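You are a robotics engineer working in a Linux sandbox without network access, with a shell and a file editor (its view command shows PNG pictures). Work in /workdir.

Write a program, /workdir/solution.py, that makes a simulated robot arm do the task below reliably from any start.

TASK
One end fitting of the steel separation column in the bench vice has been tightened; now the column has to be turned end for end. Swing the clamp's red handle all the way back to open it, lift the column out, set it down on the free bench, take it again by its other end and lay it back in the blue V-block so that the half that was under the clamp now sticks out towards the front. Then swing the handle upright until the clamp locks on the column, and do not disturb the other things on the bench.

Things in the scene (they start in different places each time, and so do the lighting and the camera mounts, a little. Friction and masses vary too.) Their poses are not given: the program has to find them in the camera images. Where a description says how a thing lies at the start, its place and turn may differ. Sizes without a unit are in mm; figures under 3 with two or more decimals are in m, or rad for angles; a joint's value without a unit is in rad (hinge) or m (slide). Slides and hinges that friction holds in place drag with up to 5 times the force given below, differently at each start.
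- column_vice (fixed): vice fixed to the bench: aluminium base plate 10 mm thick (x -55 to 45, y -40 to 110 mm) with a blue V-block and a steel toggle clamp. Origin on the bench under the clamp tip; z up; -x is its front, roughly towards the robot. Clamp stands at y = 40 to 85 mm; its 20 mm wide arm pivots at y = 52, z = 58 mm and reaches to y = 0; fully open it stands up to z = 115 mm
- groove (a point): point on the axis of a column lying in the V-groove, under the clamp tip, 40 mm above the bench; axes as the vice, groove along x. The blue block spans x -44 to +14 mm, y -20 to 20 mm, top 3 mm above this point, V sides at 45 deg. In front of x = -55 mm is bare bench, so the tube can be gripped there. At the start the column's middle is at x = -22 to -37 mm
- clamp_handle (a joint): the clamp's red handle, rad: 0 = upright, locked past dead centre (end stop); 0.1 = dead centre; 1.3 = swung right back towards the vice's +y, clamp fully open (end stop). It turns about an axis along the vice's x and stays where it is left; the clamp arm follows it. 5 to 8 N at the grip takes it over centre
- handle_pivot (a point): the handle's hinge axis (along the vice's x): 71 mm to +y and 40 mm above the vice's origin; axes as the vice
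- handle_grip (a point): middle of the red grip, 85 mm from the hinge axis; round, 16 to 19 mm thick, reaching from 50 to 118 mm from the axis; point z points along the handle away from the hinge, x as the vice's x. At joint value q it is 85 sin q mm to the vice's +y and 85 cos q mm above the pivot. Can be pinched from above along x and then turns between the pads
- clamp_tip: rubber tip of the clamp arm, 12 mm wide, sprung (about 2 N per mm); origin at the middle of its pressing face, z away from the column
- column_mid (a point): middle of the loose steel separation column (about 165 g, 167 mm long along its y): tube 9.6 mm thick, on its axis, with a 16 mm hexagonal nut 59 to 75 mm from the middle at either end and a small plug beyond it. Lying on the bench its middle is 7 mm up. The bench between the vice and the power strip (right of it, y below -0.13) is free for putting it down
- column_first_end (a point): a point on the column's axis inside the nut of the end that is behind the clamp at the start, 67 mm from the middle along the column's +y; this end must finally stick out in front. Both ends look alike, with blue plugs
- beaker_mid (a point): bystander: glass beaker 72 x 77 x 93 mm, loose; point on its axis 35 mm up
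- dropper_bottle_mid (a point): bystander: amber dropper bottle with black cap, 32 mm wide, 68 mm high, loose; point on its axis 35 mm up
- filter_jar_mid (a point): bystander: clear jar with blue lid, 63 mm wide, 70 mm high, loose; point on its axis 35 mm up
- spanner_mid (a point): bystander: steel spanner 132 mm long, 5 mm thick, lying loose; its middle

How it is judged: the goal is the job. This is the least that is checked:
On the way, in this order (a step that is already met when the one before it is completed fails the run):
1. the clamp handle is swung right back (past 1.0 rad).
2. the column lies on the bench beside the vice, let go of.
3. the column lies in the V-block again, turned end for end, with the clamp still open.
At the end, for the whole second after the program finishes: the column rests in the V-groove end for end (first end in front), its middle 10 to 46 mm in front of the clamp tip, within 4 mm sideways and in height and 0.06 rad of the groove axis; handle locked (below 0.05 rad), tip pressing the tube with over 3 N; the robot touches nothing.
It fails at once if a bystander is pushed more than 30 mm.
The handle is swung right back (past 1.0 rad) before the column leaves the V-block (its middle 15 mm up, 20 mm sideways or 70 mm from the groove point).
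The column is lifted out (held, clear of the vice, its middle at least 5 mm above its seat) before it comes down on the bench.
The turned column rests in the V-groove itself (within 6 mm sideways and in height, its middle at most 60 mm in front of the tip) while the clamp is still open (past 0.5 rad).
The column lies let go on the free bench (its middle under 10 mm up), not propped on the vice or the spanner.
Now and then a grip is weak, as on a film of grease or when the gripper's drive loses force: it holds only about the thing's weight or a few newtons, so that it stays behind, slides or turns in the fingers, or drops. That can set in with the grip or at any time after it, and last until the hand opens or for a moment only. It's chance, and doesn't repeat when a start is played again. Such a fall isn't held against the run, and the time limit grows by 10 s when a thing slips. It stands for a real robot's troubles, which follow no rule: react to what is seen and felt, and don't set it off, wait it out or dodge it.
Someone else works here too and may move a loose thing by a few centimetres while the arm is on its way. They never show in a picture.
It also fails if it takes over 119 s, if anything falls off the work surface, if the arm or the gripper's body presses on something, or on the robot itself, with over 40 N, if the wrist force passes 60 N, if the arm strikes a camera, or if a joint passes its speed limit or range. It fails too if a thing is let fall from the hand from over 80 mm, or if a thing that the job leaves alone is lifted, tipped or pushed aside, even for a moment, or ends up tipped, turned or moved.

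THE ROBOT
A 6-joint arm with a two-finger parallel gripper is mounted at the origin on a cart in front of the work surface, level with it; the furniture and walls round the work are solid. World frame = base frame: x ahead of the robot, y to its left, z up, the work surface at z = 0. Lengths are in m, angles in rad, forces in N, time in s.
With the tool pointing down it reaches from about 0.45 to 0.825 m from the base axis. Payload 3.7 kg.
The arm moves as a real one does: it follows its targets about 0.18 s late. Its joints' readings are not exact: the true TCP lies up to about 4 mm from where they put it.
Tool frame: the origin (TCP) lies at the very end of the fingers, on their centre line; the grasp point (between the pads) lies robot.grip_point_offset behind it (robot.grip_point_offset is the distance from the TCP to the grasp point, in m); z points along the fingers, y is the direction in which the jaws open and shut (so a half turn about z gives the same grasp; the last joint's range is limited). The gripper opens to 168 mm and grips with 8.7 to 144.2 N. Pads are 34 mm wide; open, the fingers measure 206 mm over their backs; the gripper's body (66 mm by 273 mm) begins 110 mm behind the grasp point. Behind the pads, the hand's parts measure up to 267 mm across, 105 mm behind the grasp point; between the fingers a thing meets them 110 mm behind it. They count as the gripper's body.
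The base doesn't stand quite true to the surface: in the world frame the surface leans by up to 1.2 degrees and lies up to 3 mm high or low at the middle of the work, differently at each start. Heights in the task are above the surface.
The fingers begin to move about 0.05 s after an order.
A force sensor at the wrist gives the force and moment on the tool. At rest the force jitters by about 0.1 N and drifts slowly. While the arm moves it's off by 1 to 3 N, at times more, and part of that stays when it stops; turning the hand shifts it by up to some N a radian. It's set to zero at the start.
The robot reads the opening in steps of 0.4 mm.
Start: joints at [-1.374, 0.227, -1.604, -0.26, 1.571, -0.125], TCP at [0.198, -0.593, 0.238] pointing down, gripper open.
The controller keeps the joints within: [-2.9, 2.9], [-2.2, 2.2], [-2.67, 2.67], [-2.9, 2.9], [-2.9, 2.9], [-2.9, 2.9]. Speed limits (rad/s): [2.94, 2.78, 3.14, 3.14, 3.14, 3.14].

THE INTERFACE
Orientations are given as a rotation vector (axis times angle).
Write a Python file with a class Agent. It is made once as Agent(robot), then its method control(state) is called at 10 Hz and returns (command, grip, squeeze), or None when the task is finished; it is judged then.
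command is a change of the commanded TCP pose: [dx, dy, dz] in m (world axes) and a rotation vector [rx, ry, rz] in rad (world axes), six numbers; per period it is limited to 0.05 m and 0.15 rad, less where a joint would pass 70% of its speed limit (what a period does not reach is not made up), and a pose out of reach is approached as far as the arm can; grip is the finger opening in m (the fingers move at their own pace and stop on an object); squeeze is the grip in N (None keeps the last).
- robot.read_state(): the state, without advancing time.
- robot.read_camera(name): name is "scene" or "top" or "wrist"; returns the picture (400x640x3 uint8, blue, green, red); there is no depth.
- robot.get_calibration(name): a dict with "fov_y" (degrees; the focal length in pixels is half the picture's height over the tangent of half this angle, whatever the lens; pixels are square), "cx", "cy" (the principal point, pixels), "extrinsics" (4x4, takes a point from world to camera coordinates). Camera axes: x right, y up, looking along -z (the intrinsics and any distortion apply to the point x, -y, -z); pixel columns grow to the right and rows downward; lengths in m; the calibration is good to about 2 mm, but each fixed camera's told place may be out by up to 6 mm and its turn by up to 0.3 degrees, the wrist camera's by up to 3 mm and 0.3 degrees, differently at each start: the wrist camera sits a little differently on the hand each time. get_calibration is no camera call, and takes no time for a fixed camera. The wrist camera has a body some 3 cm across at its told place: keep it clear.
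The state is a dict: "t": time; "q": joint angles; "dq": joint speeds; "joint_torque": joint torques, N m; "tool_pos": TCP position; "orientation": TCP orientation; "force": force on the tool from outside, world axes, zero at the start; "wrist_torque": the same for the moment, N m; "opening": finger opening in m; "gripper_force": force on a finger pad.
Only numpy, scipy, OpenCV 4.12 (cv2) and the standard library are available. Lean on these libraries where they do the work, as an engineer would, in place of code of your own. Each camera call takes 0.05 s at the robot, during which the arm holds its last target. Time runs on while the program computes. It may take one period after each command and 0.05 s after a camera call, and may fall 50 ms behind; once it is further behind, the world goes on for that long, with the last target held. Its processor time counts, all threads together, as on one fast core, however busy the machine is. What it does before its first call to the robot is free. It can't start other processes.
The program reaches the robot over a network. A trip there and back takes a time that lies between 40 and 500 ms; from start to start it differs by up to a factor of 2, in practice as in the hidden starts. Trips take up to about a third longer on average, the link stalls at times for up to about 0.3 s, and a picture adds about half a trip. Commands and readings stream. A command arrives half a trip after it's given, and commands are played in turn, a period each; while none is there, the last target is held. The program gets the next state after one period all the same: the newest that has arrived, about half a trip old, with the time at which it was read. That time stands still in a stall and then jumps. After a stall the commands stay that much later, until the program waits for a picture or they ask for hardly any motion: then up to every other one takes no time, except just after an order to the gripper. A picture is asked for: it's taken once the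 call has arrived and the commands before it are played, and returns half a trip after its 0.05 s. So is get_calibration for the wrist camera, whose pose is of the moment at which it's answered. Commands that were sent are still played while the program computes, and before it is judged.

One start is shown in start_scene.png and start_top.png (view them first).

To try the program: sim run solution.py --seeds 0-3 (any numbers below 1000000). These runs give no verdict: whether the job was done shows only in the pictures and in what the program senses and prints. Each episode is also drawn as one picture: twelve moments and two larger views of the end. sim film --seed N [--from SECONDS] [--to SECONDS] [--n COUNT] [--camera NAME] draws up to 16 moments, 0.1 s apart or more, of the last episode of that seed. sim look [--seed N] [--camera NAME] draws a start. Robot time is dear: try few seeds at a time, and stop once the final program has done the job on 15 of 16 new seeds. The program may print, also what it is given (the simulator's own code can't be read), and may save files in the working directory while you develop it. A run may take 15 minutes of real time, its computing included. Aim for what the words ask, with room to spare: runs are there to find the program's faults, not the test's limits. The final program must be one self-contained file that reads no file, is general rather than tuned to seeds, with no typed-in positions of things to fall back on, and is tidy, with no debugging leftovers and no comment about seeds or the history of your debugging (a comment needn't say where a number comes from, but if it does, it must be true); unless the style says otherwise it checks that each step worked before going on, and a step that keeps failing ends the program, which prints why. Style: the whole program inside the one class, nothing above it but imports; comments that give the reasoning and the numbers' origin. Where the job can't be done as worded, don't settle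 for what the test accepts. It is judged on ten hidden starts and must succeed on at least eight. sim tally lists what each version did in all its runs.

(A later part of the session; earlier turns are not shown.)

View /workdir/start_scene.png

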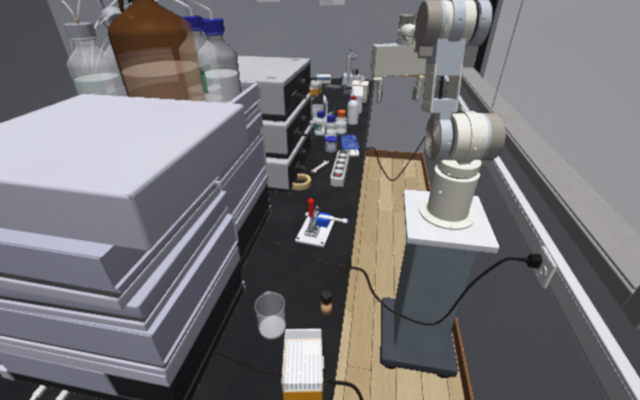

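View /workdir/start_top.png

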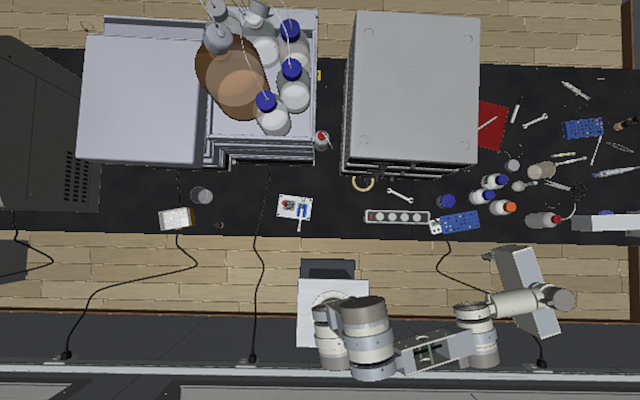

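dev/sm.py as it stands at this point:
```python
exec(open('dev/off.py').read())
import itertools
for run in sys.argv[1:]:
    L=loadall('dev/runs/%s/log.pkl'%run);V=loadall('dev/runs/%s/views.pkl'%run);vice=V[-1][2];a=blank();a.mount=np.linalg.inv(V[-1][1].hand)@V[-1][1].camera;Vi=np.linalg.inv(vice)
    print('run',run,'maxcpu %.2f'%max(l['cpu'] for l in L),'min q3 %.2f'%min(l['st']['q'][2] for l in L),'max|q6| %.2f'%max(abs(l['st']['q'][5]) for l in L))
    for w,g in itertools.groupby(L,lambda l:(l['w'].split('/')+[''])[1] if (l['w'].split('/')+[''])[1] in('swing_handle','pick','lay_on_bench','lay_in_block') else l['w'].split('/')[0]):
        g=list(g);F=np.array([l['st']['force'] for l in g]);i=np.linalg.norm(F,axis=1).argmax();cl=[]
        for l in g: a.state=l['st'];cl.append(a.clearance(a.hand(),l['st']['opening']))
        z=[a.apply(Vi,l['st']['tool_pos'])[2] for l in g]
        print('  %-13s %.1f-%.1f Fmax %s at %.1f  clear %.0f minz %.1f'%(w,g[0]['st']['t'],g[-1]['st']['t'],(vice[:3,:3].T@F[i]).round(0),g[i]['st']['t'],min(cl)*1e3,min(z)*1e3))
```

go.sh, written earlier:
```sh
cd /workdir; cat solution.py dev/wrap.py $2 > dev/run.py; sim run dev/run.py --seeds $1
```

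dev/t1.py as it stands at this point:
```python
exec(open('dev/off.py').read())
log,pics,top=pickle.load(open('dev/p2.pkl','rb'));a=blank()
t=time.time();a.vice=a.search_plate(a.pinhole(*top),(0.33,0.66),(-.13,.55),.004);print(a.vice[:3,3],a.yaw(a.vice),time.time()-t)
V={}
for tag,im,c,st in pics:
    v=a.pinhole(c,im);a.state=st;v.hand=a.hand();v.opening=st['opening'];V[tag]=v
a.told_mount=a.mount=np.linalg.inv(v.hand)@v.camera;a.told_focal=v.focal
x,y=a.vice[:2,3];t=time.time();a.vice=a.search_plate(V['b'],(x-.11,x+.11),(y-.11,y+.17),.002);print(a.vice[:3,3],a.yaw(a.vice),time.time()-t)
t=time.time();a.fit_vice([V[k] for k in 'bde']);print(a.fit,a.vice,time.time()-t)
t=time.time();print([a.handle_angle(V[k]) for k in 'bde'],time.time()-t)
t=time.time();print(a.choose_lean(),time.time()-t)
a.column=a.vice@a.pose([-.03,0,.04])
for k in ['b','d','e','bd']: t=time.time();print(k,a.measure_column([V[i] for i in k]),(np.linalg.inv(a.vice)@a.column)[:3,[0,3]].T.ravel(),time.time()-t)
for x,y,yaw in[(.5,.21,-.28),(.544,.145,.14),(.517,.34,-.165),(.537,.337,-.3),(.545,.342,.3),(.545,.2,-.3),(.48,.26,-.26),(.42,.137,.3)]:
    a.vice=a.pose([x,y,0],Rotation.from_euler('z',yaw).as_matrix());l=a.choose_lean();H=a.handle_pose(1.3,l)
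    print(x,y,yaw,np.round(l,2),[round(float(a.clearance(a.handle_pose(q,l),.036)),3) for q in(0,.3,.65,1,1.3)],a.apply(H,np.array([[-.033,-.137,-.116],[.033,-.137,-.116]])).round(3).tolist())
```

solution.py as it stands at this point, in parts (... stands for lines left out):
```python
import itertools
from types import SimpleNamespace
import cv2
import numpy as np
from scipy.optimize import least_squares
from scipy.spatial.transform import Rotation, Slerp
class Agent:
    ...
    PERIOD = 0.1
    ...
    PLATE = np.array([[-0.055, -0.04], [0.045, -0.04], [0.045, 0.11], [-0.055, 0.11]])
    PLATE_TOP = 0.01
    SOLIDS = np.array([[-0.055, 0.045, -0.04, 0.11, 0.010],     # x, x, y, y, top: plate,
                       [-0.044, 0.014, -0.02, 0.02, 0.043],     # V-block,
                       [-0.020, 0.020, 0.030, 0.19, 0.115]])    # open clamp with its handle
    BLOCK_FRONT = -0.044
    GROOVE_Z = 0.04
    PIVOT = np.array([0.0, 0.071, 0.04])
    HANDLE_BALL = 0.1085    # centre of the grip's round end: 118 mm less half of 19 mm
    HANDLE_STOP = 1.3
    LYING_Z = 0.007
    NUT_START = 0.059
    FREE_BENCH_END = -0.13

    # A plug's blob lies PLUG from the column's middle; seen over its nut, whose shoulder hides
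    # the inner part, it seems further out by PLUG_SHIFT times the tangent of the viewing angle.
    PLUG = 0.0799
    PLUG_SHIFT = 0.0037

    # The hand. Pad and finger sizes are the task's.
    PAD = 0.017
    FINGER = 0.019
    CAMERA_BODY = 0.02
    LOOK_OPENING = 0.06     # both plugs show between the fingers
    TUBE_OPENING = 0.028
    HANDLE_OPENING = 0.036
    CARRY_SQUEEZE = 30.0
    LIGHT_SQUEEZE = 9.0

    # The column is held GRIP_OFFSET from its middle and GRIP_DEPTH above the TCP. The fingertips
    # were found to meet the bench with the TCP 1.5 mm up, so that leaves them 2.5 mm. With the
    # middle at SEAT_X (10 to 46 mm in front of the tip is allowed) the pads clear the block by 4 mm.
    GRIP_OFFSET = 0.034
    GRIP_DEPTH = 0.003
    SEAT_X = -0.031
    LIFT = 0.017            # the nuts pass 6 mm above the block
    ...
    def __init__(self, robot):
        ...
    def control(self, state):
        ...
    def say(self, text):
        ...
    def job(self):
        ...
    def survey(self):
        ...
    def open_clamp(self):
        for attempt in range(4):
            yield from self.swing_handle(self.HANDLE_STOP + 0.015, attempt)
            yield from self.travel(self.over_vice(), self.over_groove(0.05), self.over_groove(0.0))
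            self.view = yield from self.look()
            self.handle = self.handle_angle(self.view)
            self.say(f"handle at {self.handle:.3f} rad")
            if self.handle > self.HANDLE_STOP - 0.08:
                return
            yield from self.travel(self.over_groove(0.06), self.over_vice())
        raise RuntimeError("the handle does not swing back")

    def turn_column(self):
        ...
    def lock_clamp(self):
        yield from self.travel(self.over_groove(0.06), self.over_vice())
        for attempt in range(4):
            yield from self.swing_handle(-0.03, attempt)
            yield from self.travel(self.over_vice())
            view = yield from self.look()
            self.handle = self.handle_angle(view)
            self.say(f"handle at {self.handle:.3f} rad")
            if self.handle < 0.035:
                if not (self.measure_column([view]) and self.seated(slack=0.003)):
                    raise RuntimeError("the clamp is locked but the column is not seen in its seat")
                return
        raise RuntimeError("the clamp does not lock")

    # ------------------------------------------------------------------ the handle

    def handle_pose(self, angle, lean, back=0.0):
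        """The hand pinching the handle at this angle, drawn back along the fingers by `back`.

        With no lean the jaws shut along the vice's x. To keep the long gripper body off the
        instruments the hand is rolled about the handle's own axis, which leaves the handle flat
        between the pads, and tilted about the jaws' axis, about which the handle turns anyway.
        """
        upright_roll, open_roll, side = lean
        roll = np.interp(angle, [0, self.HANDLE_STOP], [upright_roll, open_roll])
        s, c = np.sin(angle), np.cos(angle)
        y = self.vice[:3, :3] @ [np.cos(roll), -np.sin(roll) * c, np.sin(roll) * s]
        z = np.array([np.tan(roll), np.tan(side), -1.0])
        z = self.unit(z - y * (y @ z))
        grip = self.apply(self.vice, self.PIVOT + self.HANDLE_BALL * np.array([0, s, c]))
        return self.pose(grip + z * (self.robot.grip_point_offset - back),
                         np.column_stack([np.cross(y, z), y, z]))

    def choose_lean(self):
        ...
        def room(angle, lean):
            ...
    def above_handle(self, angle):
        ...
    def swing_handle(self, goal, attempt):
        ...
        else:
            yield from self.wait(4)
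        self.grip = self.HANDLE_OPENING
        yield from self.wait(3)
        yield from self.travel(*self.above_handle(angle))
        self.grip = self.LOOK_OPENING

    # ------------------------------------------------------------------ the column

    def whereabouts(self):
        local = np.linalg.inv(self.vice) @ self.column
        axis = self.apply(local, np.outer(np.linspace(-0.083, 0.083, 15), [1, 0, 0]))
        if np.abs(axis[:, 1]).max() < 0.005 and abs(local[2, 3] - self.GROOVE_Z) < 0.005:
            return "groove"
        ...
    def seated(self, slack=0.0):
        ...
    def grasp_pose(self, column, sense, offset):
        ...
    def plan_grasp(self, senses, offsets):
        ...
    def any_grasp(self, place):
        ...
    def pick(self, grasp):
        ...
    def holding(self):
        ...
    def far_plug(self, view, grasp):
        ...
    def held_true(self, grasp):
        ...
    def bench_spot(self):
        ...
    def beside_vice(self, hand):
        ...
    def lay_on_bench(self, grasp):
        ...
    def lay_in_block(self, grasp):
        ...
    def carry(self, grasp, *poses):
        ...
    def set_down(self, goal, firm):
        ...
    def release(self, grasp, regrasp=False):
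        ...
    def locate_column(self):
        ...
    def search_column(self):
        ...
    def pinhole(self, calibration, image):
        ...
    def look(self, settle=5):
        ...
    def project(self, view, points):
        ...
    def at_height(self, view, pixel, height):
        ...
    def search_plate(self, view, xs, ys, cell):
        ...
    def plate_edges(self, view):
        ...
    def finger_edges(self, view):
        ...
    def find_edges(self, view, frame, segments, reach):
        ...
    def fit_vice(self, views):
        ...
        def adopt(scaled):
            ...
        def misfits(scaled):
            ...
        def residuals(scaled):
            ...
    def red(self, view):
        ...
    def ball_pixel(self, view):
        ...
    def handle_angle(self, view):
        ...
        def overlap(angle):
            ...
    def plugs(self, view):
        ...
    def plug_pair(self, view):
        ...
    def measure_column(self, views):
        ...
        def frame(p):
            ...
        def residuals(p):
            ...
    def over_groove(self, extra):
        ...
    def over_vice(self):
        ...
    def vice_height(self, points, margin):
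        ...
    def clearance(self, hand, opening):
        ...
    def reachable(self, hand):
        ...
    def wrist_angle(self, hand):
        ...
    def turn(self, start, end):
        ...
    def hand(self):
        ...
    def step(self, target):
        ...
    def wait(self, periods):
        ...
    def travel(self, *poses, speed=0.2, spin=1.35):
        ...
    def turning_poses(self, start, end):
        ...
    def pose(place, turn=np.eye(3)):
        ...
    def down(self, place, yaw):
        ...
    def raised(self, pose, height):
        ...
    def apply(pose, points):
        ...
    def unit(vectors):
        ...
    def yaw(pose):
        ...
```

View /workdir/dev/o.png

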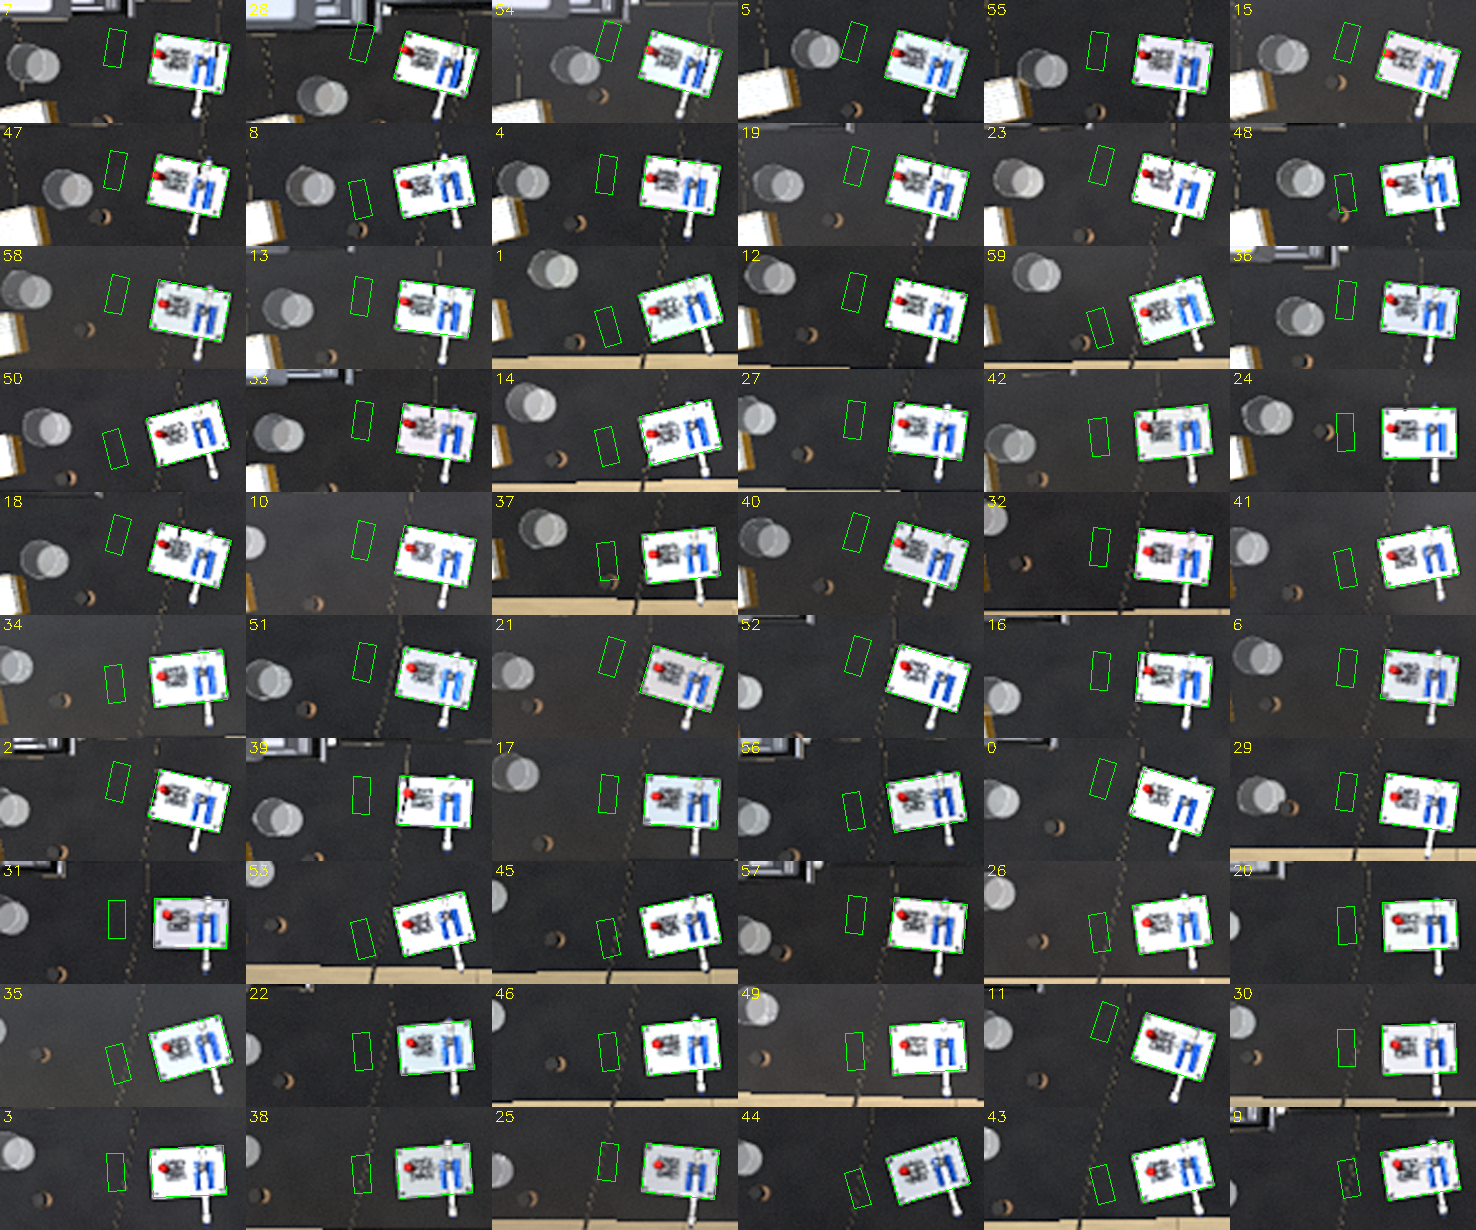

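```bash
cd /workdir; python3 - <<'E'
exec(open('dev/ed.py').read());e=Ed()
e.r("    HANDLE_STOP = 1.3\n","""    HANDLE_SHAFT = 0.068    # the nearest to the hinge that the pads are wholly on the grip
    HANDLE_STOP = 1.3
    HANDLE_SWAP = 0.9       # up to here fingertips at the ball stay above the 93 mm beaker
""")
e.between("    def handle_pose(","    # ------------------------------------------------------------------ the column",'''    def handle_pose(self, angle, radius, lean, back=0.0):
        """The hand pinching the handle `radius` from its hinge, drawn back along the fingers
        by `back`.

        With no lean the jaws shut along the vice's x. To keep the long gripper body off the
        instruments the hand is rolled about the handle's own axis, which leaves the handle flat
        between the pads, and tilted about the jaws' axis, about which the handle turns anyway.
        """
        upright_roll, open_roll, side = lean
        roll = np.interp(angle, [0, self.HANDLE_SWAP], [upright_roll, open_roll])
        s, c = np.sin(angle), np.cos(angle)
        y = self.vice[:3, :3] @ [np.cos(roll), -np.sin(roll) * c, np.sin(roll) * s]
        z = np.array([np.tan(roll), np.tan(side), -1.0])
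        z = self.unit(z - y * (y @ z))
        grip = self.apply(self.vice, self.PIVOT + radius * np.array([0, s, c]))
        return self.pose(grip + z * (self.robot.grip_point_offset - back),
                         np.column_stack([np.cross(y, z), y, z]))

    def choose_lean(self):
        """The least lean that keeps the hand 16 mm off the instruments over the whole swing,
        since leaning brings the body's other end down towards the bystanders."""
        upright = [(0.0, self.HANDLE_BALL)]
        between = [(0.3, self.HANDLE_BALL), (0.6, self.HANDLE_BALL)]
        back = [(self.HANDLE_SWAP, self.HANDLE_BALL), (self.HANDLE_STOP, self.HANDLE_SHAFT)]

        def merit(pinches, lean):
            room = min(self.clearance(self.handle_pose(*pinch, lean), self.HANDLE_OPENING)
                       for pinch in pinches)
            return min(room, 0.016) - 0.015 * (lean[1] + 0.4 * lean[2]) - 0.003 * lean[0]

        leans = []
        for side in (0.0, 0.2, 0.4):
            lean = max(((roll, roll, side) for roll in np.arange(0, 0.7, 0.05)),
                       key=lambda lean: merit(back, lean))
            leans.append(max(((roll, *lean[1:]) for roll in np.arange(0, 0.95, 0.05)),
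                             key=lambda lean: merit(upright + between, lean)))
        return max(leans, key=lambda lean: merit(upright + between + back, lean))

    def above_handle(self, angle, radius):
        """Two poses leading away from a pinch: off the handle, then above all of the vice."""
        clear = self.handle_pose(angle, radius, self.lean, back=0.045)
        return clear, self.raised(clear, max(0.0, self.over_vice()[2, 3] + 0.01 - clear[2, 3]))

    def swing_handle(self, opening, attempt):
        """Swings the handle to an end stop and draws back.

        Near upright the pads' V-grooves catch on the handle's round end wherever it is pinched,
        so that end is what is held and led. Further back it comes down among the bystanders, and
        the shaft is held instead. Along the swing the arm gives about 1 mm for 3 N, so the goal
        lies 3 mm beyond the stop. Each new attempt grips and pushes a little harder.
        """
        angle = np.clip(self.handle, 0.0, self.HANDLE_STOP)
        beyond = 0.003 + 0.001 * attempt
        if opening:
            legs = [(self.HANDLE_BALL, self.HANDLE_SWAP),
                    (self.HANDLE_SHAFT, self.HANDLE_STOP + beyond / self.HANDLE_SHAFT)]
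            legs = legs[1:] if angle > self.HANDLE_SWAP - 0.1 else legs
        else:
            legs = [(self.HANDLE_SHAFT, self.HANDLE_SWAP), (self.HANDLE_BALL, -beyond / self.HANDLE_BALL)]
            legs = legs[1:] if angle < self.HANDLE_SWAP + 0.05 else legs
        self.grip, self.squeeze = self.HANDLE_OPENING, 14.0 + 2.0 * attempt
        route = self.above_handle(angle, legs[0][0])[::-1]
        for radius, goal in legs:
            yield from self.travel(*route, self.handle_pose(angle, radius, self.lean))
            route = ()
            angle = yield from self.lead_handle(angle, goal, radius)
            if angle != goal:
                self.say("the handle has slipped out or jams")
                break
        yield from self.travel(*self.above_handle(angle, radius))
        self.grip = self.LOOK_OPENING

    def lead_handle(self, start, goal, radius):
        """Pinches, follows the arc and lets go. Returns the angle that the hand has got to."""
        yield from self.wait(2)
        self.grip = 0.0
        yield from self.wait(3)
        angle = start
        while angle != goal and self.state["opening"] > 0.008 and np.linalg.norm(self.state["force"]) < 40:
            # 0.5 rad/s at most, starting gently and creeping up to the goal.
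            rate = min(0.05, 0.015 + 0.5 * abs(angle - start), 0.008 + 0.3 * abs(goal - angle))
            angle = goal if abs(goal - angle) <= rate else angle + rate * np.sign(goal - angle)
            yield self.step(self.handle_pose(angle, radius, self.lean))
        yield from self.wait(4 if angle == goal else 0)
        self.grip = self.HANDLE_OPENING
        yield from self.wait(2)
        return angle

''')
e.r("self.swing_handle(self.HANDLE_STOP + 0.015, attempt)","self.swing_handle(True, attempt)")
e.r("self.swing_handle(-0.03, attempt)","self.swing_handle(False, attempt)")
e.r("HANDLE_OPENING = 0.036","HANDLE_OPENING = 0.034")
e.save()
t=open('dev/t1.py').read()
t=t[:t.index('for x,y,yaw in')]+'''for x,y,yaw in[(.5,.21,-.28),(.544,.145,.14),(.517,.34,-.165),(.54,.33,-.28),(.517,.342,-.3),(.545,.342,.3),(.545,.2,-.3),(.48,.26,-.26),(.42,.137,.3)]:
    a.vice=a.pose([x,y,0],Rotation.from_euler('z',yaw).as_matrix());t=time.time();l=a.choose_lean();t=time.time()-t;H=a.handle_pose(1.3,.068,l)
    print(x,y,yaw,np.round(l,2),[round(float(a.clearance(a.handle_pose(q,r,l),.034)),3) for q,r in((0,.1085),(.3,.1085),(.6,.1085),(.9,.1085),(.9,.068),(1.3,.068))],a.apply(H,np.array([[-.033,-.137,-.121],[.033,-.137,-.121]])).round(3).tolist(),round(t,3))
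'''
t=t.replace("t=time.time();a.fit_vice","a.ball_pixel=lambda v:a.project(v,a.apply(a.vice,a.PIVOT+[0,0,.1085]));t=time.time();a.fit_vice")
open('dev/t1.py','w').write(t)
E
python3 dev/t1.py | tail -9; bash dev/go.sh 54;  bash dev/go.sh 48; bash dev/go.sh 25; python3 dev/sm.py 6 7 8
```

```text
0.5 0.21 -0.28 [0.35 0.35 0.  ] [0.021, 0.021, 0.02, 0.018, 0.027, 0.027] [[0.368, 0.358, 0.112], [0.39, 0.42, 0.119]] 0.017
0.544 0.145 0.14 [0.75 0.2  0.  ] [0.023, 0.017, 0.018, 0.016, 0.012, 0.016] [[0.373, 0.236, 0.14], [0.367, 0.302, 0.139]] 0.017
0.517 0.34 -0.165 [0.35 0.3  0.4 ] [0.021, 0.022, 0.022, 0.021, 0.026, 0.026] [[0.37, 0.438, 0.1], [0.377, 0.498, 0.128]] 0.017
0.54 0.33 -0.28 [0.7 0.5 0. ] [0.051, 0.034, 0.018, -0.004, 0.013, 0.008] [[0.402, 0.481, 0.084], [0.424, 0.543, 0.096]] 0.017
0.517 0.342 -0.3 [0.3  0.35 0.4 ] [0.018, 0.019, 0.018, 0.011, 0.021, 0.018] [[0.382, 0.459, 0.09], [0.395, 0.516, 0.119]] 0.018
0.545 0.342 0.3 [0.7 0.4 0.4] [0.021, 0.037, 0.03, 0.02, 0.014, 0.028] [[0.357, 0.38, 0.095], [0.338, 0.441, 0.113]] 0.017
0.545 0.2 -0.3 [0.6 0.6 0. ] [0.024, 0.022, 0.02, 0.017, 0.026, 0.023] [[0.409, 0.354, 0.065], [0.43, 0.415, 0.08]] 0.019
0.48 0.26 -0.26 [0.1 0.2 0. ] [0.02, 0.017, 0.017, 0.018, 0.026, 0.026] [[0.355, 0.402, 0.137], [0.375, 0.465, 0.141]] 0.017
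0.42 0.137 0.3 [0. 0. 0.] [0.117, 0.127, 0.135, 0.12, 0.133, 0.133] [[0.259, 0.195, 0.168], [0.239, 0.258, 0.168]] 0.017
seed 54: ran (73.51 s, 0.17 s of it while the program computed)
  peaks (forces smoothed over 0.04 s; joint_speed as a share of its limit): {'wrist_N': 21.6, 'joint_speed': 0.44}
  printed:
    /workdir/dev/runs/6
    fit [0.0016, -0.0019, -0.0013, 0.0041, 0.014, -0.0061, 0.0017, -0.0004, 0.0037, -0.0012, 0.0007, -0.0034, 0.0093, -0.0029, 0.0031, -0.1587] (np.int64(468), 476)
    lean [0.55 0.45 0.  ] handle -0.002
     10.4 s  vice at [ 0.522   0.3296 -0.0013], yaw -0.276
     23.8 s  handle at 1.303 rad
     23.8 s  column: groove, middle [-0.037  -0.      0.0377] in the vice's frame
       plug [353.19  61.63] open 0.0090 t 26.3
       plug [353.37  61.74] open 0.0090 t 27.9
       plug [353.41  61.81] open 0.0090 t 30.6
     40.3 s  column: bench, middle [ 0.0126 -0.2878  0.0044] in the vice's frame
       plug [353.61  61.77] open 0.0090 t 43.0
       plug [353.8  61.8] open 0.0090 t 44.5
       plug [353.83  61.79] open 0.0090 t 49.0
     58.0 s  column: groove, middle [-0.031   0.0002  0.0382] in the vice's frame
     72.1 s  handle at -0.001 rad
     72.1 s  done
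seed 54 drawn, picture: /workdir/pics/film_10_54.png
1 run
seed 48: ran (71.32 s, 0.17 s of it while the program computed)
  peaks (forces smoothed over 0.04 s; joint_speed as a share of its limit): {'wrist_N': 25.8, 'joint_speed': 0.47}
  printed:
    /workdir/dev/runs/7
    fit [-0.0027, 0.0008, -0.0078, -0.0118, 0.0064, -0.0035, 0.0018, -0.0025, 0.002, -0.0017, 0.0008, -0.0029, 0.0085, -0.0021, 0.0057, -0.1144] (np.int64(443), 453)
    lean [0.  0.  0.4] handle 0.001
      9.8 s  vice at [ 0.4995  0.2842 -0.0078], yaw 0.116
     23.4 s  handle at 1.295 rad
     23.4 s  column: groove, middle [-0.0281 -0.0001  0.0376] in the vice's frame
       plug [353.24  51.23] open 0.0090 t 25.8
       plug [353.43  51.36] open 0.0090 t 27.2
       plug [353.52  51.28] open 0.0090 t 29.6
     38.9 s  column: bench, middle [-0.0707 -0.2283  0.0049] in the vice's frame
       plug [353.63  56.83] open 0.0090 t 41.4
       plug [353.76  56.89] open 0.0090 t 43.0
       plug [353.83  56.62] open 0.0090 t 46.8
     55.6 s  column: groove, middle [-0.0309  0.0001  0.0382] in the vice's frame
     69.9 s  handle at 0.001 rad
     69.9 s  done
seed 48 drawn, picture: /workdir/pics/film_11_48.png
1 run
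seed 25: stopped at 9.09 s: the arm or the gripper's body pressed on something with over 40 N (arm upper on int_window_1_c1) (9.09 s, 0.07 s of it while the program computed)
  peaks (forces smoothed over 0.04 s; joint_speed as a share of its limit): {'wrist_N': 2.4, 'joint_speed': 0.23}
  printed:
    /workdir/dev/runs/8
seed 25 drawn, picture: /workdir/pics/film_12_25.png
1 run
run 6 maxcpu 0.09 min q3 -2.55 max|q6| 2.46
  survey        0.0-9.9 Fmax [3. 2. 0.] at 3.2  clear 11 minz 68.2
  swing_handle  9.9-20.2 Fmax [-7. -6. 19.] at 18.5  clear 9 minz 44.5
  open_clamp    20.3-23.2 Fmax [2. 4. 2.] at 21.4  clear 18 minz 69.2
  pick          23.3-27.3 Fmax [ 4.  6. -0.] at 26.9  clear 72 minz 37.2
  lay_on_bench  27.4-39.8 Fmax [-7. -3. 14.] at 35.6  clear 32 minz 3.2
  pick          39.9-44.0 Fmax [-3.  2.  5.] at 43.4  clear 53 minz 1.7
  lay_in_block  44.1-57.4 Fmax [-0.  3. -3.] at 45.6  clear 28 minz 16.2
  lock_clamp    57.5-59.3 Fmax [ 2. -1. -0.] at 59.1  clear 72 minz 64.8
  swing_handle  59.4-69.5 Fmax [17.  7.  3.] at 62.7  clear 8 minz 49.0
  lock_clamp    69.6-71.5 Fmax [ 2.  4. -0.] at 70.3  clear 39 minz 171.5
                71.6-71.6 Fmax [1. 1. 0.] at 71.6  clear 62 minz 185.0
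run 7 maxcpu 0.09 min q3 -2.53 max|q6| 2.44
  survey        0.0-9.3 Fmax [ 1.  5. -2.] at 1.7  clear 28 minz 74.6
  swing_handle  9.4-20.0 Fmax [23.  3. -5.] at 16.9  clear 16 minz 44.3
  open_clamp    20.1-23.0 Fmax [-1.  2. -2.] at 21.5  clear 22 minz 67.8
  pick          23.1-26.8 Fmax [3. 3. 1.] at 26.2  clear 109 minz 37.2
  lay_on_bench  26.9-38.5 Fmax [-8.  1. 13.] at 34.2  clear 31 minz 3.6
  pick          38.6-42.4 Fmax [-3.  1.  6.] at 41.5  clear 55 minz 2.1
  lay_in_block  42.5-55.2 Fmax [-1.  2. -2.] at 44.8  clear 25 minz 17.2
  lock_clamp    55.3-56.9 Fmax [-1.  1. -1.] at 56.2  clear 108 minz 64.6
  swing_handle  57.0-67.1 Fmax [ 14.  11. -18.] at 65.7  clear 14 minz 49.2
  lock_clamp    67.2-69.5 Fmax [-1.  1.  2.] at 67.3  clear 13 minz 176.7
                69.6-69.6 Fmax [ 0.  1. -0.] at 69.6  clear 104 minz 184.6
run 8 maxcpu 0.05 min q3 -2.59 max|q6| 0.35
  survey        0.0-8.9 Fmax [ 2. -2.  3.] at 2.0  clear 25 minz 67.8
```

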